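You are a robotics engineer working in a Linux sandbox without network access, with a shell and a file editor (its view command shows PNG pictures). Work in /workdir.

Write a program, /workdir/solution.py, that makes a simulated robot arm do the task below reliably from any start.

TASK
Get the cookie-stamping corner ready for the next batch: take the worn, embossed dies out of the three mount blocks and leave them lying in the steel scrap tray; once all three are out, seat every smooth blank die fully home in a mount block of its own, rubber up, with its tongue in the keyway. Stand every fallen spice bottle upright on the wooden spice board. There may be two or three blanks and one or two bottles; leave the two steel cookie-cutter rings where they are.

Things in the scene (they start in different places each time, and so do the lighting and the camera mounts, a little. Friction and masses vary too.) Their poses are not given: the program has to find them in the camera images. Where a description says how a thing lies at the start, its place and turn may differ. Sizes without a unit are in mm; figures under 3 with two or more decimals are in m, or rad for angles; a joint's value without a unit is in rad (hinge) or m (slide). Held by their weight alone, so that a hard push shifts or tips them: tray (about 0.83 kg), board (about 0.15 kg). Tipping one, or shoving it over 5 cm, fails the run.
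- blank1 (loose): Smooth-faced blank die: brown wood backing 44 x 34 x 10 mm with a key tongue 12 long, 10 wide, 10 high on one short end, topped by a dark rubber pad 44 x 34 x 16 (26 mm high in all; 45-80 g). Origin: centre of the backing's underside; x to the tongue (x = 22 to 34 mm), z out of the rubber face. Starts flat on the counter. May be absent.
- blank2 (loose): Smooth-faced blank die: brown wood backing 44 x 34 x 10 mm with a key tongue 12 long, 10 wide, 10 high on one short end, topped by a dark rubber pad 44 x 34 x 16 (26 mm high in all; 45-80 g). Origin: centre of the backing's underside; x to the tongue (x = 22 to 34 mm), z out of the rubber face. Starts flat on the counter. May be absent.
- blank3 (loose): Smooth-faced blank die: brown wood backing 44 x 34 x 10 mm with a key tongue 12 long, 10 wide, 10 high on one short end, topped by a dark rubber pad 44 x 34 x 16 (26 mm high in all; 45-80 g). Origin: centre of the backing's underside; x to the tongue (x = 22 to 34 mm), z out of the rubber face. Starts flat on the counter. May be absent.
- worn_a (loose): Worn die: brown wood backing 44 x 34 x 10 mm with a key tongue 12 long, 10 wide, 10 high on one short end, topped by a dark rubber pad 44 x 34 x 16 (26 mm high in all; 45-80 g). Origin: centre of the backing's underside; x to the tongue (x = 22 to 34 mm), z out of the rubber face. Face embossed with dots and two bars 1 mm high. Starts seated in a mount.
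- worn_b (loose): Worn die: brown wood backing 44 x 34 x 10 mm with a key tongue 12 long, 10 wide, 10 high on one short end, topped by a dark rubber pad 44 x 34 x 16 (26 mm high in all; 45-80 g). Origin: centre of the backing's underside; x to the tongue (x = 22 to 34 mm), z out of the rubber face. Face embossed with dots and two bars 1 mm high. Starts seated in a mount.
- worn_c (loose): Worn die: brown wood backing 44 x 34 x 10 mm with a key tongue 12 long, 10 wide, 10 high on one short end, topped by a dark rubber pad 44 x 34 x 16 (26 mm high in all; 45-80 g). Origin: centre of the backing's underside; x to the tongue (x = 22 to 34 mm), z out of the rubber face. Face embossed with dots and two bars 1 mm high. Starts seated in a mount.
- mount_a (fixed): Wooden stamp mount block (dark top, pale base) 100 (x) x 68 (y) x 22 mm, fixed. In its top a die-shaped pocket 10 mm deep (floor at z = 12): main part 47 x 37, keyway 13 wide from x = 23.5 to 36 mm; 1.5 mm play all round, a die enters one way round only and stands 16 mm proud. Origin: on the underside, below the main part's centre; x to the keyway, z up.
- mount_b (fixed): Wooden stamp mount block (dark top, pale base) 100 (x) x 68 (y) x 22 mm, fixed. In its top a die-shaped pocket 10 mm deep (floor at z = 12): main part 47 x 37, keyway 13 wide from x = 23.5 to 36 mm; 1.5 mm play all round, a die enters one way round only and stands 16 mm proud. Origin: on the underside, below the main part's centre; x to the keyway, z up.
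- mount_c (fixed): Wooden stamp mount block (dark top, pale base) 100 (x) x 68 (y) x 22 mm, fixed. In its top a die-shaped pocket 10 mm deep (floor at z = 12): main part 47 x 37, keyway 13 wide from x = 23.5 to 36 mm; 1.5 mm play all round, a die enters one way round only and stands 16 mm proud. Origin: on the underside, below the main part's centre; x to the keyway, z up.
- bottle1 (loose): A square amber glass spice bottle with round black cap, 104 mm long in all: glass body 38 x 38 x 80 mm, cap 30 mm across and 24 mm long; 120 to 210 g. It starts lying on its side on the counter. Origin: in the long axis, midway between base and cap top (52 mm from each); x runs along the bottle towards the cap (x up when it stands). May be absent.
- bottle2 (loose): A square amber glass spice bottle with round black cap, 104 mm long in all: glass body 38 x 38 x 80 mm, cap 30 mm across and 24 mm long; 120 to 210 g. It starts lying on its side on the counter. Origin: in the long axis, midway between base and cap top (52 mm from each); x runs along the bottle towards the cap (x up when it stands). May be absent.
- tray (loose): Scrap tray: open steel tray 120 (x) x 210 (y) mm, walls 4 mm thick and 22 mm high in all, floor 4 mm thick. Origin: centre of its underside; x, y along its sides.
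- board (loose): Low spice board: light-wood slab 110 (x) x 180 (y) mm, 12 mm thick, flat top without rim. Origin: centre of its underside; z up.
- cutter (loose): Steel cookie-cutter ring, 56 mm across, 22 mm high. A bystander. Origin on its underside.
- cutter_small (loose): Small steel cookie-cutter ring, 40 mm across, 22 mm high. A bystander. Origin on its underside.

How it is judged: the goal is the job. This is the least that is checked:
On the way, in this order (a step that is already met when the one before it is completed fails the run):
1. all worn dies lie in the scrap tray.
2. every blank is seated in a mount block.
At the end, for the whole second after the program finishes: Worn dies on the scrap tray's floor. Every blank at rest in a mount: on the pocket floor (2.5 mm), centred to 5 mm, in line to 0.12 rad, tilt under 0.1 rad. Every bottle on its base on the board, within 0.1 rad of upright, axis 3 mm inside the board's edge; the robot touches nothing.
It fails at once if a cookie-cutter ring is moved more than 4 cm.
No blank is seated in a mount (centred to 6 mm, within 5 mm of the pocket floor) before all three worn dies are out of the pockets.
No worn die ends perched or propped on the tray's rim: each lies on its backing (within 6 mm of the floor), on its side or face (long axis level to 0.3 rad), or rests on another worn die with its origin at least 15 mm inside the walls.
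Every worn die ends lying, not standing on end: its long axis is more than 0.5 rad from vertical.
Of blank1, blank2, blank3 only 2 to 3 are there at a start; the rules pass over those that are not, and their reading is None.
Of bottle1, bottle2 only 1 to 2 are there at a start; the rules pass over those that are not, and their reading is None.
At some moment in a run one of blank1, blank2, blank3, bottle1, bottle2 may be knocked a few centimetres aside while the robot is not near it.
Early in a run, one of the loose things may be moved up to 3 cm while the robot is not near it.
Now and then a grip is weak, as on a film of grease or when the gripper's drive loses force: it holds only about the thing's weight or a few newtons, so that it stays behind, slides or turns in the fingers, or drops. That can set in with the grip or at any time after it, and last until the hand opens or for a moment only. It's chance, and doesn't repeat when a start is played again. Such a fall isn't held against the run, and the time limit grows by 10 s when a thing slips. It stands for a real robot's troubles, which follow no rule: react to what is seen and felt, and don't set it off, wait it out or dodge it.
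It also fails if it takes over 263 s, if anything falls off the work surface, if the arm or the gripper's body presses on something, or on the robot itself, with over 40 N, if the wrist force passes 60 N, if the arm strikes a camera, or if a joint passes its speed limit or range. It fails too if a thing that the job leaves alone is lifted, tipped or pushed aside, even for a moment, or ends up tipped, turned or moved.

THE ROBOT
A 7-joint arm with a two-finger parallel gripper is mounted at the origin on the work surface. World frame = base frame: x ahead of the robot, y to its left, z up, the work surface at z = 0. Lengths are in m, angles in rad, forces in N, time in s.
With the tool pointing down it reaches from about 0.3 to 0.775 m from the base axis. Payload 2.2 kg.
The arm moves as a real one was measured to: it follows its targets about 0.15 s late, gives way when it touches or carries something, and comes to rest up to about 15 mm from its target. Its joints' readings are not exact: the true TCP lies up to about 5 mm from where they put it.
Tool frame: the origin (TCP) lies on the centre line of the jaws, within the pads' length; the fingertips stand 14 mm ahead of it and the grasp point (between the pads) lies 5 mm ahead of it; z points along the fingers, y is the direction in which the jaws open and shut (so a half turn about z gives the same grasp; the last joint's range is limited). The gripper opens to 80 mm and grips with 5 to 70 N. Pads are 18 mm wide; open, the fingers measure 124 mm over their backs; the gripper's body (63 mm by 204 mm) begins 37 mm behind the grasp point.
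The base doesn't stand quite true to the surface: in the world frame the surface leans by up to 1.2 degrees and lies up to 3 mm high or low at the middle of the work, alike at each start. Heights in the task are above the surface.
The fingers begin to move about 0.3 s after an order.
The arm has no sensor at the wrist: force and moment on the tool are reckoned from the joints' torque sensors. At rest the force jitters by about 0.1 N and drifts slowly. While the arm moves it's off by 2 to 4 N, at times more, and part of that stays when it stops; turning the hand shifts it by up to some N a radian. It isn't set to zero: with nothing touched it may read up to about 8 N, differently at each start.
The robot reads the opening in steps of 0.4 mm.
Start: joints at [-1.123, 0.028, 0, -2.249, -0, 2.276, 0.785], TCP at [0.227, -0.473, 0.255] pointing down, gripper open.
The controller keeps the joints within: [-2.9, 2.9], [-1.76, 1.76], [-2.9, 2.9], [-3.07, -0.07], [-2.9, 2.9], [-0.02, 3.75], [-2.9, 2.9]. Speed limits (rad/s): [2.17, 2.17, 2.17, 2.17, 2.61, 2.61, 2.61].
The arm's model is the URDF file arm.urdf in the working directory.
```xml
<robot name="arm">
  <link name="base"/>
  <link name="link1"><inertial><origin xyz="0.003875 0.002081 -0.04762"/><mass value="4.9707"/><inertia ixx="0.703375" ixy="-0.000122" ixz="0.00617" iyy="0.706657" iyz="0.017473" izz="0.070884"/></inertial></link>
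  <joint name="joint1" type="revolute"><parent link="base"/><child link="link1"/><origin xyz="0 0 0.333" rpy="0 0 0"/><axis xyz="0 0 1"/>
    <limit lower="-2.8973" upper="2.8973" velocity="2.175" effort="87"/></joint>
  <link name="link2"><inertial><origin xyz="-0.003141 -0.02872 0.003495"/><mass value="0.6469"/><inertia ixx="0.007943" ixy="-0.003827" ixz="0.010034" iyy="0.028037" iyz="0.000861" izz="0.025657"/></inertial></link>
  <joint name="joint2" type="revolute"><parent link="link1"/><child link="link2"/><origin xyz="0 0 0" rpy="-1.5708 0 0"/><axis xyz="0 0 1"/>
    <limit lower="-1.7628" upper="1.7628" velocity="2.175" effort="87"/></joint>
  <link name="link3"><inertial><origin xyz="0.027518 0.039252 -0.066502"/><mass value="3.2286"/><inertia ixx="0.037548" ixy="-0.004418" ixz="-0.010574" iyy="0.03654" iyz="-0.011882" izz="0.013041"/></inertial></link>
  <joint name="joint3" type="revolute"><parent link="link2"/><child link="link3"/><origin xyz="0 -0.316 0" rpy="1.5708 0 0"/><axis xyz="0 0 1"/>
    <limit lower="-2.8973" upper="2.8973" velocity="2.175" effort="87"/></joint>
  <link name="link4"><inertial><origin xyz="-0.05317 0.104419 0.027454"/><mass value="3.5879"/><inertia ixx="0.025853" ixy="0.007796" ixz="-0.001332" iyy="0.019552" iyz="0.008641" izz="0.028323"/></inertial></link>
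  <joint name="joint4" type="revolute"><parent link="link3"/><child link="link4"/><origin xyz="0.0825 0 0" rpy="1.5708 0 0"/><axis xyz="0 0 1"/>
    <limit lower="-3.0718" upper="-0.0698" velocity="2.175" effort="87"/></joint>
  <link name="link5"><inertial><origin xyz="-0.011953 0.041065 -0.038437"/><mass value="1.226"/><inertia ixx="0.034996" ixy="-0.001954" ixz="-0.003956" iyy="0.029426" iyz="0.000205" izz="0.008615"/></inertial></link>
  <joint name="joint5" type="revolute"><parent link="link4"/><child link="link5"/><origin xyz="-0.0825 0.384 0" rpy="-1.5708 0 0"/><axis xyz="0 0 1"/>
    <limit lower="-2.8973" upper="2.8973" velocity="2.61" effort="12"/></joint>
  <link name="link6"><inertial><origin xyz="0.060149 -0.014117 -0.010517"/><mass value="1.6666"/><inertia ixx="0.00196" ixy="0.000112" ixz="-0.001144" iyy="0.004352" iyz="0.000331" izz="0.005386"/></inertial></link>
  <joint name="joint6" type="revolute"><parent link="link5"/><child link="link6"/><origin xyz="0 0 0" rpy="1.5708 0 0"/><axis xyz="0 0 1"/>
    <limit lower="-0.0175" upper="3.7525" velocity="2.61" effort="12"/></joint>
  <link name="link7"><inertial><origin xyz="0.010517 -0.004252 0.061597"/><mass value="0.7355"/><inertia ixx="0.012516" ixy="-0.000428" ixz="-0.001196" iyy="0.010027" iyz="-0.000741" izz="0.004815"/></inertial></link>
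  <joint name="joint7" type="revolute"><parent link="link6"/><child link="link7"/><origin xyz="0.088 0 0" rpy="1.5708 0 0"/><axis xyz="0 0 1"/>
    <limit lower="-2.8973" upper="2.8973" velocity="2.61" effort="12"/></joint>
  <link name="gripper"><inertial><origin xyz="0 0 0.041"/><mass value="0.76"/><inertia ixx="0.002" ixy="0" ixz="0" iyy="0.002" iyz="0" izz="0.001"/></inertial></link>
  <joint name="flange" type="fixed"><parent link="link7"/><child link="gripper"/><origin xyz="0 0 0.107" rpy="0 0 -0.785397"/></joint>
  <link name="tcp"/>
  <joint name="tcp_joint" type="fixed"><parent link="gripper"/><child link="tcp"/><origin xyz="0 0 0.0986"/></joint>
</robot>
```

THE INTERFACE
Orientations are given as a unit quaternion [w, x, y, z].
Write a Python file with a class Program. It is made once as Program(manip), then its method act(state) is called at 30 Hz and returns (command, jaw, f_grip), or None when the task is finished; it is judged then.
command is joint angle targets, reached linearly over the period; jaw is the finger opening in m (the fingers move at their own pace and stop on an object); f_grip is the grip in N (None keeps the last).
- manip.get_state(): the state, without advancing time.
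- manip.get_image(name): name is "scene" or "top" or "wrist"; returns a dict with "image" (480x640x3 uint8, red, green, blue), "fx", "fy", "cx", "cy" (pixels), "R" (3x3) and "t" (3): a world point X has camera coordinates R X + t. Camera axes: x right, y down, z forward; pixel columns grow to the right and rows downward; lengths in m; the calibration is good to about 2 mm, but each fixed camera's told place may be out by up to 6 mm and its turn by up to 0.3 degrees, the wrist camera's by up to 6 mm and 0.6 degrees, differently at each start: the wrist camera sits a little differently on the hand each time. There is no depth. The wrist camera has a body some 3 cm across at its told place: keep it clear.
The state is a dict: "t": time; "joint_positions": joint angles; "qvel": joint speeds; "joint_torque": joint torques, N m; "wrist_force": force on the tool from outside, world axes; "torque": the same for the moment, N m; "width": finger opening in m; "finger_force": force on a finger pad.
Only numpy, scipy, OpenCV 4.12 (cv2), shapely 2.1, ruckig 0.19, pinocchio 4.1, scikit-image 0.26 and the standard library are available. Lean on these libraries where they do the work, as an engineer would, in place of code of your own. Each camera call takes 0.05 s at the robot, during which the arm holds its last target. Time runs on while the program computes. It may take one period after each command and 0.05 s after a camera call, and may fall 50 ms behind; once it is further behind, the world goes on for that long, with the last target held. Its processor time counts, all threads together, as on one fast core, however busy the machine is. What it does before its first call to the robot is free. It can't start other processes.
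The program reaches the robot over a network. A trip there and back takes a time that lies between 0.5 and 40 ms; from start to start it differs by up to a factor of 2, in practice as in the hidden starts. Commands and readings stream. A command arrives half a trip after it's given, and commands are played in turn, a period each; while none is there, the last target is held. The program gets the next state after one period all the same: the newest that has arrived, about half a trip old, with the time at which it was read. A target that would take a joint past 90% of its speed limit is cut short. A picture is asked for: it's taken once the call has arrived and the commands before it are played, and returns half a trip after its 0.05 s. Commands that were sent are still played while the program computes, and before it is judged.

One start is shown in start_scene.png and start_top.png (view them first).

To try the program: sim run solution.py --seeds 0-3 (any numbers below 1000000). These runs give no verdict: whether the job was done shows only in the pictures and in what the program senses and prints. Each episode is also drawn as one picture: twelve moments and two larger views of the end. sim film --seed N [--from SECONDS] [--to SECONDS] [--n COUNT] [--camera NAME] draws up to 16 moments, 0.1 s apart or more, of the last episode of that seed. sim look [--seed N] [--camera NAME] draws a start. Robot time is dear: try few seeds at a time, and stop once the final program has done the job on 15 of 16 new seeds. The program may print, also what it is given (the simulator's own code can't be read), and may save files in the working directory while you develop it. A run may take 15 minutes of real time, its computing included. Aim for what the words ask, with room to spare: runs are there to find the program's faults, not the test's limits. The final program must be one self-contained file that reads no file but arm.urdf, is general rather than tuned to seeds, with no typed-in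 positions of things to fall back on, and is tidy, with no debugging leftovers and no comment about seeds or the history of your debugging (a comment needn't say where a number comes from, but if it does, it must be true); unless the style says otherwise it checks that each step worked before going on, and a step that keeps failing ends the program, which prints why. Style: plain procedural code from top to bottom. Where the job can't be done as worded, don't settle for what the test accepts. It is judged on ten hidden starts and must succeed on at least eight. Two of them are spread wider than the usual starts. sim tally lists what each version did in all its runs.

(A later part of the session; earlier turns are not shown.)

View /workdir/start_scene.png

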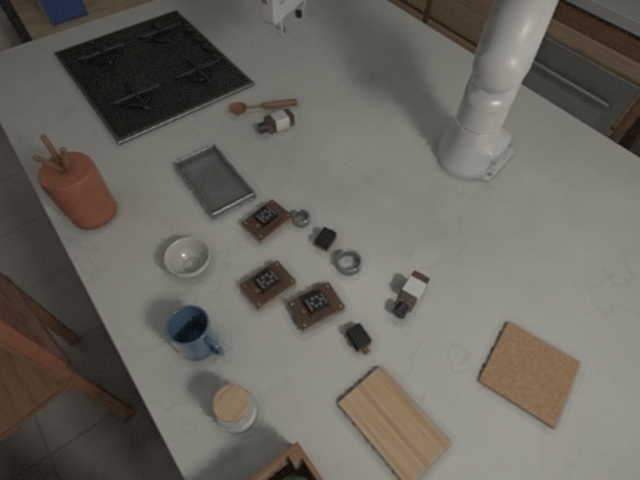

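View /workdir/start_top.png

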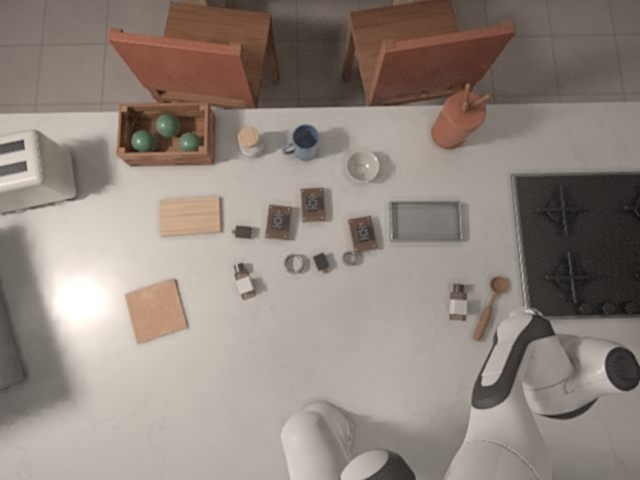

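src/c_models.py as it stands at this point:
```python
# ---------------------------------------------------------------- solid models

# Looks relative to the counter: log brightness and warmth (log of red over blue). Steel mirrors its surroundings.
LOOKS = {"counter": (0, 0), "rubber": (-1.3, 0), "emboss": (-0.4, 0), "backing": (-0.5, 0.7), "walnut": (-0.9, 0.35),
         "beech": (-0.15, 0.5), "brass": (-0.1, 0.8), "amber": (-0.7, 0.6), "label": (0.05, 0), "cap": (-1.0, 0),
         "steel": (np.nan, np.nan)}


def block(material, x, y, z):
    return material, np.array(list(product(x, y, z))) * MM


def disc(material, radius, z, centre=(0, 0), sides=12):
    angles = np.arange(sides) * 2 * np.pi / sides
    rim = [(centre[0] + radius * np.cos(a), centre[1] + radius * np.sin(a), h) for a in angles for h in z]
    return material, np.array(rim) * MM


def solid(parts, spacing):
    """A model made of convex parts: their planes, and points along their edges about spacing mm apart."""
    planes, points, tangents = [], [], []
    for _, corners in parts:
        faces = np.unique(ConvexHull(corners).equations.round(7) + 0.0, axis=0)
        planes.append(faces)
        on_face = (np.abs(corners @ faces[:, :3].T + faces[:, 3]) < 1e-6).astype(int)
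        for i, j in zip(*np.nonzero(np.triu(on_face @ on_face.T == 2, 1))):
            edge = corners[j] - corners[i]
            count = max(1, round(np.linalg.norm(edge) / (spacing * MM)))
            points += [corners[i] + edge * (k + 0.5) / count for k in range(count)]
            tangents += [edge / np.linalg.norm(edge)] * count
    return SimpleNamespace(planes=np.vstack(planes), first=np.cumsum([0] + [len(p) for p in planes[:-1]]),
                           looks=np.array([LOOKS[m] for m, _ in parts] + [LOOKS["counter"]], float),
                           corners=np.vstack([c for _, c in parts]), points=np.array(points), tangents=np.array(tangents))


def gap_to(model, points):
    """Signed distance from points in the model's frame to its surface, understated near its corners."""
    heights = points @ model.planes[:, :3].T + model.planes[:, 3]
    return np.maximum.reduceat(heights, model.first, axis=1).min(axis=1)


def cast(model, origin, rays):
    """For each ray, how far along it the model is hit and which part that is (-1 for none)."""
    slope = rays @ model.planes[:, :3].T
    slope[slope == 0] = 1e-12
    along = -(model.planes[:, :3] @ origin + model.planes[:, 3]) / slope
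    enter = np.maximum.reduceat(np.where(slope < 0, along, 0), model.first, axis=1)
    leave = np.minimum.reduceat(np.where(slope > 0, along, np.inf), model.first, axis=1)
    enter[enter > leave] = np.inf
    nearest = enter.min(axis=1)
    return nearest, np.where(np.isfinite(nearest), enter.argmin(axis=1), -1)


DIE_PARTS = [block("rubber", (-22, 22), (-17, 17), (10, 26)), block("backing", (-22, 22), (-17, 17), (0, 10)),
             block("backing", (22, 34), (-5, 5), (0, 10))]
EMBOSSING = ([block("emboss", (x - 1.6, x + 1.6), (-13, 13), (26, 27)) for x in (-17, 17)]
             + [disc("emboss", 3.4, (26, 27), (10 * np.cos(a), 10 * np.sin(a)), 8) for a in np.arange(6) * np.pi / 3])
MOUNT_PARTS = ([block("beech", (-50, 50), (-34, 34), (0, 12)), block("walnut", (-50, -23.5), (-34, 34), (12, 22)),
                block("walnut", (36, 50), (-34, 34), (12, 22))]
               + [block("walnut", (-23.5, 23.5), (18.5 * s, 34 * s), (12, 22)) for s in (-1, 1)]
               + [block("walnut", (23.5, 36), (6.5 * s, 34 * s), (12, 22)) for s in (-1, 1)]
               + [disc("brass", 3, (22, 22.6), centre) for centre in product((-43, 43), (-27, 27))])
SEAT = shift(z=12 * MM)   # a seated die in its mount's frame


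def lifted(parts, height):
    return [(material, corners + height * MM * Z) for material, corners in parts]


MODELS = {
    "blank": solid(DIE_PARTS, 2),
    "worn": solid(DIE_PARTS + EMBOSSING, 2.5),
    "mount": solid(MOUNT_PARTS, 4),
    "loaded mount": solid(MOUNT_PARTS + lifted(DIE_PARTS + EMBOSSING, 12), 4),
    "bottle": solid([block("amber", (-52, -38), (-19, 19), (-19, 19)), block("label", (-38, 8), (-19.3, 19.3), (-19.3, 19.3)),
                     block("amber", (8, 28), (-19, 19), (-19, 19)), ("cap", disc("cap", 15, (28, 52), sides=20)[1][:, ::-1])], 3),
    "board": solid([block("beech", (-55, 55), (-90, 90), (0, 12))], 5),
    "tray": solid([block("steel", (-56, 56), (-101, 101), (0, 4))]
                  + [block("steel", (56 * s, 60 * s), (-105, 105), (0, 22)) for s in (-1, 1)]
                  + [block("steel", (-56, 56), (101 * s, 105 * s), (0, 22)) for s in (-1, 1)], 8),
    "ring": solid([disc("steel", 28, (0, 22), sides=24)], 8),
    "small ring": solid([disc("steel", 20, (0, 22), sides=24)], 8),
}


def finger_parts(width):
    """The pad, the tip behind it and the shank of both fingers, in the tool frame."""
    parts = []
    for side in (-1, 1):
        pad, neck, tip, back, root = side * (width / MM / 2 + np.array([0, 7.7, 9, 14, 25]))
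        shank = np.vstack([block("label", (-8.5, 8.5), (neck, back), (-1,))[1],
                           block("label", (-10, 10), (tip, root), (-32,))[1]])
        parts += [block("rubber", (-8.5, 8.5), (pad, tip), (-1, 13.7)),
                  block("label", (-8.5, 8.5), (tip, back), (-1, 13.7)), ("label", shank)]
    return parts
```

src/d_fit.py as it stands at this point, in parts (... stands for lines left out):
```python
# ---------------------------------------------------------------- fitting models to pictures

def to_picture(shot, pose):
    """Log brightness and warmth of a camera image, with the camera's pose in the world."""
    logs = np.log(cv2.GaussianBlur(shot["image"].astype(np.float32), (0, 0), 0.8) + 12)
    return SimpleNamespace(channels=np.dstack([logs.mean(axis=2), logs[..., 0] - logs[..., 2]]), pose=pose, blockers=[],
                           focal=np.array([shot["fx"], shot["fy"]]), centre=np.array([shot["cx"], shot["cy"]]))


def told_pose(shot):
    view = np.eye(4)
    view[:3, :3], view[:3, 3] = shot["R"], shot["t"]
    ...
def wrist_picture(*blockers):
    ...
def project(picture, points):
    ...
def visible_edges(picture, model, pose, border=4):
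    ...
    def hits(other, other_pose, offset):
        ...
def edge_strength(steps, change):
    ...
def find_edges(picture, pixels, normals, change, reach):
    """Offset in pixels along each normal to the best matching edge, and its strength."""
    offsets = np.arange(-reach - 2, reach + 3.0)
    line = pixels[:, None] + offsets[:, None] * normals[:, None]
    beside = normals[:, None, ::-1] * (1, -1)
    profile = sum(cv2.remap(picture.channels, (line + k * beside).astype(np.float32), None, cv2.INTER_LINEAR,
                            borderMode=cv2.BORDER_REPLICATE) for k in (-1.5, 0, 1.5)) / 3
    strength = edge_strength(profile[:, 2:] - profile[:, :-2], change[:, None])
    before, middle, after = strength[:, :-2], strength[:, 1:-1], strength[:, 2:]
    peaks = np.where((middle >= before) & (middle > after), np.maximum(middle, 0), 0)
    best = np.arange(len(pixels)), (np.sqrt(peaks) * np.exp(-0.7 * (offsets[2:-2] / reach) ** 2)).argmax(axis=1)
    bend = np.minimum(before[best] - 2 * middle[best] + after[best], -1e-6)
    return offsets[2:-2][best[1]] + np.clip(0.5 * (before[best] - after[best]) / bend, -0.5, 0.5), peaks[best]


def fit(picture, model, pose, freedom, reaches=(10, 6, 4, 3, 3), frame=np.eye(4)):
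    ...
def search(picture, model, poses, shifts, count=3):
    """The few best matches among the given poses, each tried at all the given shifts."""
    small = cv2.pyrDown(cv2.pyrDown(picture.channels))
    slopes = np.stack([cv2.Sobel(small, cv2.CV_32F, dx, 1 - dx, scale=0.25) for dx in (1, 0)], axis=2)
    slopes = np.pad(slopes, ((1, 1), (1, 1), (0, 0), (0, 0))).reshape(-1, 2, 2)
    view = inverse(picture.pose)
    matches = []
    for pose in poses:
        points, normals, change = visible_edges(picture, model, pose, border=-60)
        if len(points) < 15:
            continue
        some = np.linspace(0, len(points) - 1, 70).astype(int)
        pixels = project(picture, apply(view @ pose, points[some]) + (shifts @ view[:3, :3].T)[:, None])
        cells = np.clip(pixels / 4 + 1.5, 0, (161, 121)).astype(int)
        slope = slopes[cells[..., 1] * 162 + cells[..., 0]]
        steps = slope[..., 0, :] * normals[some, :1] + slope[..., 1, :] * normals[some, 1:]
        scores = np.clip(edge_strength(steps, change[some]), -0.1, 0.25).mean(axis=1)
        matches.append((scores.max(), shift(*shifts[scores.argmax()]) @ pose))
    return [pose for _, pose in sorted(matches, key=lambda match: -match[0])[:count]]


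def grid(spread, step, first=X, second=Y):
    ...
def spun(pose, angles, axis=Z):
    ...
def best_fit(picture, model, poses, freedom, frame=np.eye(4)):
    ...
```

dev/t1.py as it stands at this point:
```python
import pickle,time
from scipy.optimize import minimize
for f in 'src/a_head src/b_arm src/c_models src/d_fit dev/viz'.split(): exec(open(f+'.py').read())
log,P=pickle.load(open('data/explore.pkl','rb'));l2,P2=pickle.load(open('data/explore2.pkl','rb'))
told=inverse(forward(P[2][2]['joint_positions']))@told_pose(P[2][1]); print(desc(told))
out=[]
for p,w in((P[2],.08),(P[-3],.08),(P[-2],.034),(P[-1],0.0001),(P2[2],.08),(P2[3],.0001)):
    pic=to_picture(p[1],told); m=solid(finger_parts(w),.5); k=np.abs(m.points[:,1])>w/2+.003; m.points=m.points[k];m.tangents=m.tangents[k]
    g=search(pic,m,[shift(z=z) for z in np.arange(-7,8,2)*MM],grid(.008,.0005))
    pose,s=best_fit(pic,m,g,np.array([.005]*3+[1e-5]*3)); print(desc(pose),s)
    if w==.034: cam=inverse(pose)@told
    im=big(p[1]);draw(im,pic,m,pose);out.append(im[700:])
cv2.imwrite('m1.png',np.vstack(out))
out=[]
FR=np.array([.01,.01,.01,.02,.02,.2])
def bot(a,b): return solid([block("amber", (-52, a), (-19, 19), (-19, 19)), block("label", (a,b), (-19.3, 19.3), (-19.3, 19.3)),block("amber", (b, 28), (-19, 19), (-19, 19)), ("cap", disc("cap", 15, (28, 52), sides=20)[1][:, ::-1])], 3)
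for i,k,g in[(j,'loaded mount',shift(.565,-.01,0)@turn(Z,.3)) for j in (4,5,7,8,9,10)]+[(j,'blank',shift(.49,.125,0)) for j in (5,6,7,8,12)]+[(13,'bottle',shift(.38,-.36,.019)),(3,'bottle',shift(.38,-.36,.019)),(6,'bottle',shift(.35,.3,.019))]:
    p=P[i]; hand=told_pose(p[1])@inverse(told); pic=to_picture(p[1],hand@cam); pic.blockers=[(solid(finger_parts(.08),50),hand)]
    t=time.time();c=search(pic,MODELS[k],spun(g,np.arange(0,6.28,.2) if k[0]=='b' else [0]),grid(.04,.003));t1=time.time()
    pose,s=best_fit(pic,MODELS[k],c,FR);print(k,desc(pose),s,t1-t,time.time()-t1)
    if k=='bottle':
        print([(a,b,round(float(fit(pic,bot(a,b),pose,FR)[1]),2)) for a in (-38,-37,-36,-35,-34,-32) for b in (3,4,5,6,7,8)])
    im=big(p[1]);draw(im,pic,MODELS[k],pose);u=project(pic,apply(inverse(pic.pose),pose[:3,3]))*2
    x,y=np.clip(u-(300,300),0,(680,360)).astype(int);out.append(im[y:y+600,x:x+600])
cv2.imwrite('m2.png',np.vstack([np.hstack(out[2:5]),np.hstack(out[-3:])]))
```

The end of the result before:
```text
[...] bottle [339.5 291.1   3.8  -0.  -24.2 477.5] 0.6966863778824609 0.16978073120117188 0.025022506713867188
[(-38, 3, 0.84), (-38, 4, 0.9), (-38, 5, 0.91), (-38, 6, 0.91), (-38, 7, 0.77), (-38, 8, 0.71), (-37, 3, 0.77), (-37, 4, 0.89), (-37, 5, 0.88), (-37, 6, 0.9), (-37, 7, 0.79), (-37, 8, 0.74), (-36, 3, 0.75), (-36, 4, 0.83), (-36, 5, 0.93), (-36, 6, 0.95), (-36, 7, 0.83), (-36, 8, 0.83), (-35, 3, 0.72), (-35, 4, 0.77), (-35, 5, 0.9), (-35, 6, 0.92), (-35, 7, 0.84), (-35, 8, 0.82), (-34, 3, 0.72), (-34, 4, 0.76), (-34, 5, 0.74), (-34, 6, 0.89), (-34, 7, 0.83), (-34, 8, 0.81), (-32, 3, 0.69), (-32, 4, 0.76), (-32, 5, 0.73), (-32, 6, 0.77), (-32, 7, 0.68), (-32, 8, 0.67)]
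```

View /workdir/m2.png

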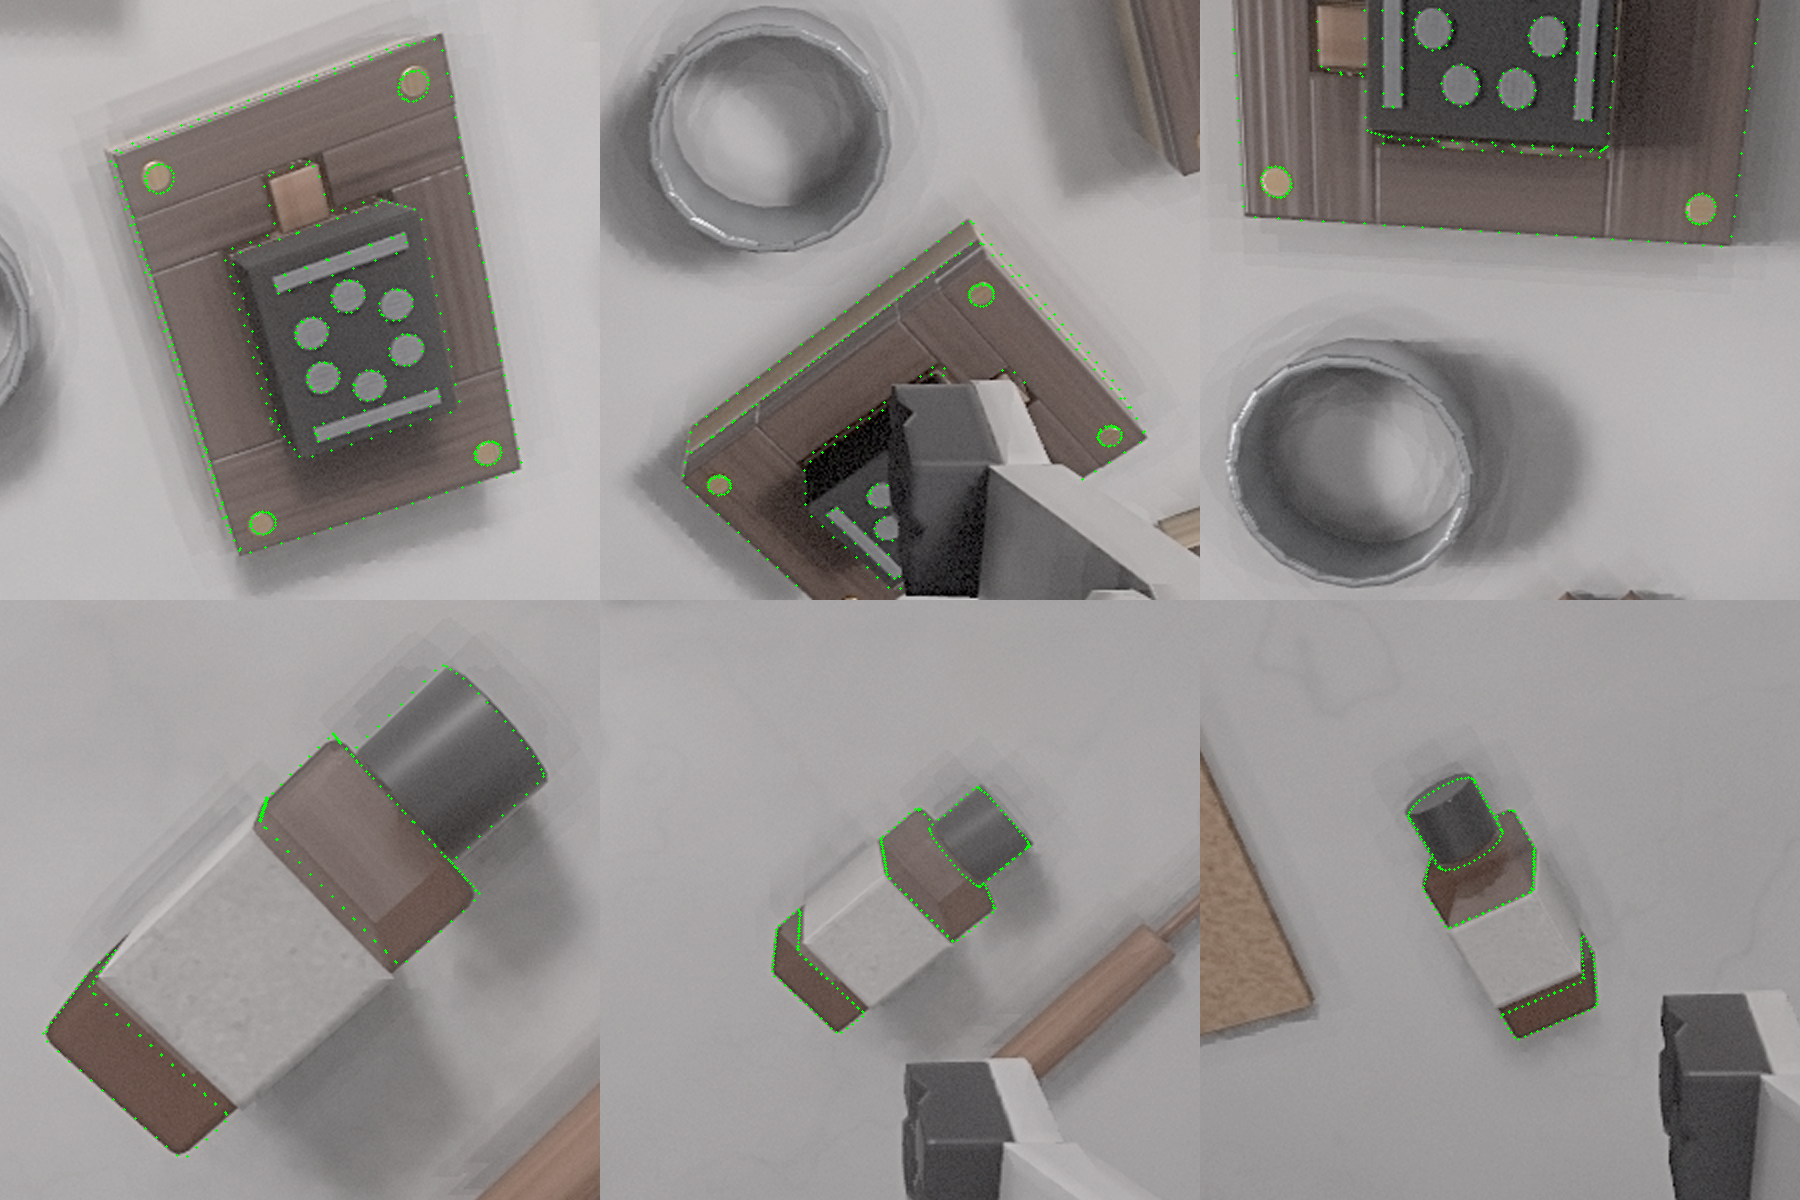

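```bash
cd /workdir; python - <<'EOF'
s=open('src/c_models.py').read()
s=s.replace('''block("amber", (-52, -38), (-19, 19), (-19, 19)), block("label", (-38, 8), (-19.3, 19.3), (-19.3, 19.3)),
                     block("amber", (8, 28), (-19, 19), (-19, 19)), ("cap", disc("cap", 15, (28, 52), sides=20)[1][:, ::-1])], 3),''',
'''block("amber", (-51.7, 27.7), (-18.6, 18.6), (-18.6, 18.6)),
                     block("label", (-35.5, 5.5), (-19.2, 19.2), (-19.2, 19.2)),
                     ("cap", disc("cap", 15, (27.7, 52), sides=20)[1][:, ::-1])], 3),''').replace("7.7, 9, 14","7.8, 9.1, 14")
open('src/c_models.py','w').write(s)
s=open('src/d_fit.py').read()
s=s.replace('''def to_picture(shot, pose):
    """Log brightness and warmth of a camera image, with the camera's pose in the world."""
    logs = np.log(cv2.GaussianBlur(shot["image"].astype(np.float32), (0, 0), 0.8) + 12)
    return SimpleNamespace(channels=np.dstack([logs.mean(axis=2), logs[..., 0] - logs[..., 2]]), pose=pose, blockers=[],
''','''TO_LOOKS = np.float32([[1 / 3, 1], [1 / 3, 0], [1 / 3, -1]])   # from log red, green, blue


def to_picture(shot, pose):
    """A smoothed camera image, with the camera's pose in the world."""
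    colours = cv2.GaussianBlur(shot["image"].astype(np.float32), (0, 0), 0.8) + 12
    return SimpleNamespace(colours=colours, pose=pose, blockers=[],
''')
i=s.index("    offsets = np.arange(-reach - 2"); j=s.index("def fit(")
s=s[:i]+'''    offsets = np.arange(-reach - 3, reach + 4.0)
    line = pixels[:, None] + offsets[:, None] * normals[:, None]
    beside = normals[:, None, ::-1] * (1, -1)
    profile = sum(cv2.remap(picture.colours, (line + k * beside).astype(np.float32), None, cv2.INTER_LINEAR,
                            borderMode=cv2.BORDER_REPLICATE) for k in (-1.5, 0, 1.5)) / 3
    steps = profile[:, 2:] - profile[:, :-2]
    strength = edge_strength(steps / profile[:, 1:-1] @ TO_LOOKS, change[:, None])
    before, middle, after = strength[:, 1:-3], strength[:, 2:-2], strength[:, 3:-1]
    peaks = np.where((middle >= before) & (middle > after), np.maximum(middle, 0), 0)
    rows = np.arange(len(pixels))
    best = (np.sqrt(peaks) * np.exp(-0.7 * (offsets[3:-3] / reach) ** 2)).argmax(axis=1)
    # The exact place comes from steps scaled alike on both sides; log steps would lean towards the dark side.
    around = steps[rows[:, None], best[:, None] + np.arange(5)] / profile[rows, best + 3][:, None]
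    mass = np.maximum(edge_strength(around @ TO_LOOKS, change[:, None]), 1e-6) ** 2
    return offsets[best + 3] + mass @ np.arange(-2, 3) / mass.sum(axis=1), peaks[rows, best]


'''+s[j:]
s=s.replace("small = cv2.pyrDown(cv2.pyrDown(picture.channels))","small = np.log(cv2.pyrDown(cv2.pyrDown(picture.colours))) @ TO_LOOKS")
open('src/d_fit.py','w').write(s)
EOF
cat > src/e_survey.py <<'EOF'
# ---------------------------------------------------------------- survey with the top camera

CELL = 2.5 * MM
MAP_CORNER = np.array([0.1, -0.7])
MAP_CELLS = np.stack(np.meshgrid(np.arange(340), np.arange(560), indexing="ij"), axis=2) * CELL + MAP_CORNER

# Seen from above: rectangles (x from, x to, half width in mm, looks) painted in turn, and the height of the top.
OUTLINES = {
    "mount": ([(-50, 50, 34, LOOKS["walnut"]), (-22, 22, 17, (-1.1, 0))], 0.022),
    "board": ([(-55, 55, 90, LOOKS["beech"])], 0.012),
    "bottle": ([(-52, 28, 19, (-0.7, 0.35)), (-35, 6, 19, LOOKS["label"]), (28, 52, 15, LOOKS["cap"])], 0.03),
    "blank": ([(-22, 22, 17, LOOKS["rubber"]), (22, 33, 5, (-0.5, 0.4))], 0.022),
}


def overhead_map(picture, height):
    """The picture's looks on a level grid at the given height."""
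    cells = np.dstack([MAP_CELLS, np.full(MAP_CELLS.shape[:2], height)])
    pixels = project(picture, apply(inverse(picture.pose), cells)).astype(np.float32)
    return np.log(cv2.remap(picture.colours, pixels, None, cv2.INTER_LINEAR, borderMode=cv2.BORDER_REPLICATE)) @ TO_LOOKS


def stencil(angle, radius):
    """Coordinates in mm, in a frame turned by the angle, of a square patch of map cells."""
    ticks = np.arange(-int(radius * MM / CELL), int(radius * MM / CELL) + 1) * CELL / MM
    x, y = np.meshgrid(ticks, ticks, indexing="ij")
    return x * np.cos(angle) + y * np.sin(angle), y * np.cos(angle) - x * np.sin(angle)


def depth_inside(x, y, start, end, half_width):
    return np.minimum(np.minimum(x - start, end - x), half_width - np.abs(y))


def correlate(image, template, window):
    """Normalised correlation within a window at each cell, and the image's contrast over the template's."""
    window = (window / window.sum()).astype(np.float32)
    template = template - np.tensordot(window, template, 2)
    spread = np.tensordot(window, template ** 2, 2).sum()
    overlap, variance = 0, cv2.filter2D((image ** 2).sum(axis=2), -1, window)
    for k in range(image.shape[2]):
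        overlap += cv2.filter2D(image[..., k], -1, (template[..., k] * window).astype(np.float32))
        variance -= cv2.filter2D(image[..., k], -1, window) ** 2
    return overlap / np.sqrt(spread * (np.maximum(variance, 0) + 0.02 * spread)), overlap / spread


def outline_scores(picture, kind, angles):
    rectangles, height = OUTLINES[kind]
    weights = np.float32([1, 3 if kind == "board" else 1.5])
    image = overhead_map(picture, height) * weights
    for angle in angles:
        x, y = stencil(angle, max(np.hypot(max(-r[0], r[1]), r[2]) for r in rectangles) + 14)
        template, window = np.zeros(x.shape + (2,)), np.zeros(x.shape)
        for *extent, looks in rectangles:
            inside = depth_inside(x, y, *extent)
            template += np.clip(inside / 6 + 0.5, 0, 1)[..., None] * (looks * weights - template)
            window[inside > -10] = 1
        yield correlate(image, template, window)[0]


def tray_scores(picture, angles):
    """Mean edge strength along the weakest parts of the tray's outline; steel has no looks of its own to go by."""
    brightness = overhead_map(picture, 0.02)[..., 0]
    slopes = [cv2.Sobel(brightness, cv2.CV_32F, dx, 1 - dx, scale=0.125) for dx in (0, 1)]
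    for angle in angles:
        x, y = stencil(angle, 125)
        sides = []
        for across, along, half, length, facing in ((x, y, 58, 100, angle), (y, x, 103, 55, angle + np.pi / 2)):
            strength = np.minimum(np.abs(slopes[0] * np.cos(facing) + slopes[1] * np.sin(facing)) / 0.06, 1).astype(np.float32)
            for side in (-1, 1):
                band = ((np.abs(across - side * half) < 4) & (np.abs(along) < length)).astype(np.float32)
                sides.append(cv2.filter2D(strength, -1, band / band.sum()))
        yield np.prod(sides, axis=0).clip(0) ** 0.25


def ring_scores(picture, radius):
    """How much darker than the counter around it a ring of the radius is, in its palest sixth and on average."""
    brightness = overhead_map(picture, 0.014)[..., 0]
    x, y = stencil(0, radius + 14)
    reach, sector = np.hypot(x, y) - radius, (np.arctan2(y, x) * 3 / np.pi) // 1 % 6
    darkness = []
    for k in range(6):
        wall, outside = (sector == k) & (np.abs(reach + 2) < 3), (sector == k) & (np.abs(reach - 7) < 3)
        darkness.append(cv2.filter2D(brightness, -1, (outside / outside.sum() - wall / wall.sum()).astype(np.float32)))
    darkness = np.minimum(darkness, 0.4)
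    return darkness.min(axis=0) + darkness.mean(axis=0)


def cells_near(kind, pose, margin):
    """Map cells within the margin of a thing's footprint."""
    near = np.abs(MAP_CELLS - pose[:2, 3]).max(axis=2) < 0.13 + margin
    corners = apply(pose, MODELS[kind].corners)[:, :2]
    sides = ConvexHull(corners).equations
    near[near] = (MAP_CELLS[near] @ sides[:, :2].T + sides[:, 2]).max(axis=1) < margin
    return near


def take_peaks(kind, scores, angles, free, count, least):
    """Up to count best matches on free cells; the cells they cover are no longer free afterwards."""
    scores = np.array(list(scores))
    best, poses = scores.max(axis=0), []
    while len(poses) < count and best[free].max() > least:
        cell = np.unravel_index(np.where(free, best, -1).argmax(), best.shape)
        pose = shift(*MAP_CELLS[cell], 0.019 if kind == "bottle" else 0) @ turn(Z, angles[scores[:, *cell].argmax()])
        free &= ~cells_near(kind, pose, {"mount": 0.012, "tray": 0.008}.get(kind, 0.012))
        poses.append(pose)
        DEBUG.append((kind, round(float(best[cell]), 2)))
    DEBUG.append(('-', round(float(best[free].max()), 2)))
    return poses


EOF
cat > dev/t3.py <<'EOF'
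import pickle,time,sys
for f in 'src/a_head src/b_arm src/c_models src/d_fit src/e_survey dev/viz'.split(): exec(open(f+'.py').read())
log,P=pickle.load(open('data/explore.pkl','rb'))
def job(i):
    global DEBUG; DEBUG=[]
    shot=dict(P[0][1]);shot['image']=cv2.imread(f'pics/look_{i}.png')[:,:,::-1].copy(); pic=to_picture(shot,told_pose(shot)); t=time.process_time()
    r=np.linalg.norm(MAP_CELLS,axis=2); free=(r>.26)&(r<.8)&(np.abs(MAP_CELLS[...,1])<.55)&(MAP_CELLS[...,0]>.25)&~((MAP_CELLS[...,0]<.36)&(MAP_CELLS[...,1]<-.44))
    A=lambda n,s:np.arange(n)*s*np.pi/n; out=[]
    for k,sc,a,n,l in [('mount',outline_scores(pic,'mount',A(18,1)),A(18,1),3,.3),('board',outline_scores(pic,'board',A(18,1)),A(18,1),1,.3),('tray',tray_scores(pic,A(36,1)),A(36,1),1,.1),('bottle',outline_scores(pic,'bottle',A(24,2)),A(24,2),2,.7),('blank',outline_scores(pic,'blank',A(24,2)),A(24,2),3,.75),('ring',[ring_scores(pic,28)],[0],1,0),('small ring',[ring_scores(pic,20)],[0],1,0)]:
        out+=[(k,p) for p in take_peaks(k,sc,a,free,n,l)]
    im=shot['image'][:,:,::-1].copy()
    for k,p in out:
        u=project(pic,apply(inverse(pic.pose)@p,MODELS[k].corners)); cv2.polylines(im,[cv2.convexHull(u.round().astype(np.int32))],True,{'m':(0,255,0),'b':(0,0,255),'t':(255,0,0),'r':(0,255,255),'s':(255,0,255)}[k[0]])
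    return im[110:370,120:540],f'{i} {time.process_time()-t:.1f} '+' '.join(f'{k[:3]}{v}' for k,v in DEBUG)
from multiprocessing import Pool
R=Pool(4).map(job,range(11,43))
for r in R: print(r[1])
cv2.imwrite('m3.png',np.vstack([np.hstack([r[0] for r in R[i:i+4]]) for i in range(0,32,4)]))
EOF
export OMP_NUM_THREADS=1; python dev/t3.py; python dev/t1.py | grep -v '^\[(' | cut -c1-90
```

View /workdir/m3.png

```text
11 5.1 mou0.88 mou0.86 mou0.81 -0.53 boa0.84 -0.55 tra0.8 -0.67 bot0.78 -0.69 bla0.89 bla0.88 bla0.87 -0.75 rin0.42 -0.26 sma0.34 -0.29
12 5.1 mou0.87 mou0.84 mou0.78 -0.57 boa0.81 -0.53 tra0.79 -0.63 bot0.74 -0.69 bla0.92 bla0.9 bla0.9 -0.74 rin0.45 -0.29 sma0.31 -0.28
13 5.2 mou0.83 mou0.82 mou0.78 -0.51 boa0.81 -0.57 tra0.82 -0.63 bot0.91 bot0.84 -0.68 bla0.92 bla0.91 -0.74 rin0.36 -0.25 sma0.34 -0.24
14 5.1 mou0.84 mou0.83 mou0.82 -0.52 boa0.87 -0.55 tra0.91 -0.61 bot0.71 -0.64 bla0.9 bla0.89 bla0.86 -0.68 rin0.41 -0.18 sma0.28 -0.15
15 5.1 mou0.82 mou0.81 mou0.76 -0.51 boa0.82 -0.57 tra0.86 -0.63 bot0.72 -0.64 bla0.91 bla0.91 bla0.88 -0.75 rin0.49 -0.4 sma0.4 -0.24
16 5.1 mou0.86 mou0.84 mou0.79 -0.59 boa0.81 -0.53 tra0.81 -0.66 bot0.73 -0.64 bla0.89 bla0.88 -0.7 rin0.47 -0.25 sma0.33 -0.2
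17 5.1 mou0.87 mou0.85 mou0.82 -0.55 boa0.87 -0.53 tra0.94 -0.76 bot0.87 -0.68 bla0.94 bla0.94 bla0.93 -0.71 rin0.46 -0.42 sma0.39 -0.22
18 5.1 mou0.85 mou0.84 mou0.82 -0.51 boa0.81 -0.55 tra0.86 -0.54 bot0.78 -0.65 bla0.89 bla0.87 bla0.75 -0.62 rin0.44 -0.25 sma0.18 -0.15
19 5.2 mou0.83 mou0.8 mou0.79 -0.53 boa0.83 -0.53 tra0.96 -0.7 bot0.78 -0.7 bla0.93 bla0.92 -0.74 rin0.43 -0.33 sma0.46 -0.25
20 5.2 mou0.86 mou0.83 mou0.8 -0.53 boa0.87 -0.52 tra0.85 -0.53 bot0.77 bot0.75 -0.65 bla0.92 bla0.85 -0.73 rin0.45 -0.27 sma0.32 -0.3
21 5.1 mou0.88 mou0.87 mou0.85 -0.51 boa0.85 -0.56 tra0.7 -0.69 bot0.82 bot0.79 -0.67 bla0.89 bla0.87 -0.74 rin0.34 -0.26 sma0.27 -0.2
22 5.3 mou0.86 mou0.82 mou0.78 -0.5 boa0.87 -0.57 tra0.8 -0.57 bot0.82 bot0.73 -0.65 bla0.91 bla0.88 -0.65 rin0.43 -0.26 sma0.25 -0.19
23 5.1 mou0.87 mou0.86 mou0.83 -0.51 boa0.84 -0.56 tra0.91 -0.63 bot0.82 -0.66 bla0.94 bla0.92 bla0.91 -0.7 rin0.19 -0.18 sma0.29 -0.28
24 5.2 mou0.88 mou0.87 mou0.86 -0.49 boa0.87 -0.53 tra0.92 -0.65 bot0.85 -0.66 bla0.92 bla0.92 bla0.91 -0.71 rin0.43 -0.34 sma0.34 -0.27
25 5.1 mou0.87 mou0.86 mou0.82 -0.5 boa0.86 -0.55 tra0.85 -0.6 bot0.75 bot0.73 -0.63 bla0.9 -0.61 rin0.26 -0.14 sma0.16 -0.15
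26 5.2 mou0.82 mou0.81 mou0.74 -0.56 boa0.82 -0.54 tra0.93 -0.55 bot0.79 bot0.71 -0.64 bla0.9 bla0.86 -0.74 rin0.36 -0.19 sma0.4 -0.23
27 5.3 mou0.87 mou0.84 mou0.8 -0.52 boa0.83 -0.54 tra0.88 -0.56 bot0.83 bot0.8 -0.64 bla0.92 bla0.88 -0.72 rin0.4 -0.34 sma0.31 -0.26
28 5.2 mou0.85 mou0.85 mou0.81 -0.53 boa0.83 -0.56 tra0.81 -0.63 bot0.85 bot0.77 -0.66 bla0.9 bla0.89 bla0.76 -0.69 rin0.4 -0.26 sma0.35 -0.24
29 5.2 mou0.87 mou0.83 mou0.83 -0.52 boa0.82 -0.53 tra0.77 -0.57 bot0.81 -0.66 bla0.93 bla0.92 -0.68 rin0.24 -0.2 sma0.24 -0.24
30 5.2 mou0.87 mou0.84 mou0.79 -0.5 boa0.84 -0.55 tra0.76 -0.57 bot0.79 -0.67 bla0.93 bla0.91 -0.66 rin0.56 -0.43 sma0.41 -0.27
31 5.2 mou0.82 mou0.81 mou0.77 -0.56 boa0.79 -0.56 tra0.93 -0.54 bot0.79 bot0.72 -0.65 bla0.91 bla0.88 -0.75 rin0.4 -0.34 sma0.39 -0.23
32 5.2 mou0.84 mou0.82 mou0.81 -0.51 boa0.84 -0.56 tra0.8 -0.57 bot0.81 bot0.72 -0.71 bla0.93 bla0.93 bla0.9 -0.76 rin0.38 -0.29 sma0.31 -0.22
33 5.2 mou0.86 mou0.83 mou0.82 -0.5 boa0.84 -0.55 tra0.89 -0.58 bot0.75 -0.66 bla0.92 bla0.9 bla0.87 -0.7 rin0.43 -0.31 sma0.33 -0.2
34 5.1 mou0.87 mou0.87 mou0.85 -0.53 boa0.86 -0.56 tra0.71 -0.69 bot0.86 -0.67 bla0.94 bla0.87 bla0.76 -0.61 rin0.49 -0.21 sma0.21 -0.2
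35 5.1 mou0.83 mou0.82 mou0.82 -0.55 boa0.82 -0.55 tra0.75 -0.53 bot0.82 bot0.76 -0.64 bla0.89 bla0.84 -0.63 rin0.36 -0.29 sma0.28 -0.26
36 5.1 mou0.83 mou0.82 mou0.76 -0.54 boa0.81 -0.56 tra0.89 -0.49 bot0.79 bot0.74 -0.62 bla0.9 bla0.85 bla0.85 -0.67 rin0.43 -0.27 sma0.31 -0.24
37 5.1 mou0.87 mou0.84 mou0.81 -0.54 boa0.82 -0.58 tra0.79 -0.56 bot0.83 bot0.77 -0.71 bla0.9 bla0.9 -0.72 rin0.47 -0.32 sma0.38 -0.28
38 5.1 mou0.89 mou0.88 mou0.85 -0.51 boa0.8 -0.56 tra0.87 -0.61 bot0.85 bot0.77 -0.66 bla0.93 bla0.92 bla0.78 -0.66 rin0.47 -0.23 sma0.38 -0.27
39 5.1 mou0.85 mou0.78 mou0.77 -0.55 boa0.84 -0.55 tra0.93 -0.6 bot0.85 -0.69 bla0.89 bla0.87 bla0.85 -0.74 rin0.42 -0.37 sma0.33 -0.32
40 5.1 mou0.89 mou0.86 mou0.85 -0.47 boa0.8 -0.56 tra0.82 -0.53 bot0.8 bot0.73 -0.67 bla0.93 -0.71 rin0.47 -0.41 sma0.33 -0.33
41 5.2 mou0.87 mou0.86 mou0.83 -0.49 boa0.85 -0.55 tra0.77 -0.65 bot0.84 -0.65 bla0.89 bla0.89 -0.71 rin0.44 -0.25 sma0.31 -0.19
42 5.2 mou0.88 mou0.87 mou0.78 -0.5 boa0.84 -0.54 tra0.77 -0.48 bot0.84 -0.64 bla0.88 bla0.81 -0.64 rin0.47 -0.27 sma0.27 -0.18
[  66.7   22.3  -78.7 -321.9    0.2 1570.2]
[-3.5 -3.6 -3.9  0.  -0.   0. ] 0.8602941176470589
[-3.7 -3.7 -3.6  0.  -0.   0. ] 0.8382352941176471
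[-3.  -4.1 -4.7 -0.  -0.   0. ] 0.9487179487179487
[-1.2 -3.3 -6.5 -0.  -0.  -0. ] 0.7738783926585183
[-4.9  0.7 -3.1 -0.   0.   0. ] 0.9344262295081968
[-4.   1.  -4.6 -0.  -0.   0. ] 0.8650387912837086
loaded mount [565.  -22.7  -4.3 -19.4   9.1 331.1] 0.8027249057222787 0.011436939239501953
loaded mount [569.3 -20.8  -1.9  -9.1   5.7 330.8] 0.7265434746580098 0.011300802230834961
loaded mount [567.5 -20.3  -5.4 -17.9  15.3 334.9] 0.7366576725084519 0.011821985244750977
loaded mount [568.9 -19.8  -2.6  -1.8   2.4 335.7] 0.7729986796142709 0.011744976043701172
loaded mount [569.2 -18.1  -2.7  -8.4  -0.1 333.8] 0.9130568204445018 0.010988712310791016
loaded mount [565.2 -20.   -4.3 -25.7   8.6 335.2] 0.8804785711109617 0.011758089065551758
blank [  499.6   116.7    -5.4     1.3    -3.7 -1951.4] 0.9528603282626346 0.1628587245941
blank [  503.3   119.2    -4.2     6.7     5.3 -1939.6] 0.9758675689516686 0.1615550518035
blank [  498.    118.9    -6.     15.1    -4.2 -1946.7] 0.9352941176470588 0.1609365940093
blank [  498.1   117.7    -6.8     9.3    -7.8 -1942.4] 1.0 0.16442561149597168 0.02100872
blank [  497.2   122.1    -6.1   -59.    -12.9 -1941.5] 0.8588242160574426 0.1617097854614
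bottle [ 377.4 -358.7   16.8   -3.3    3.5 -828.8] 0.8368794326241135 0.18336987495422363 
bottle [ 373.1 -363.9   13.    -7.5    1.5 -841.8] 0.9885563423974495 0.17582368850708008 
bottle [343.4 291.4   7.6  -3.5   0.5 493. ] 0.9625668449197861 0.17802858352661133 0.0269
```

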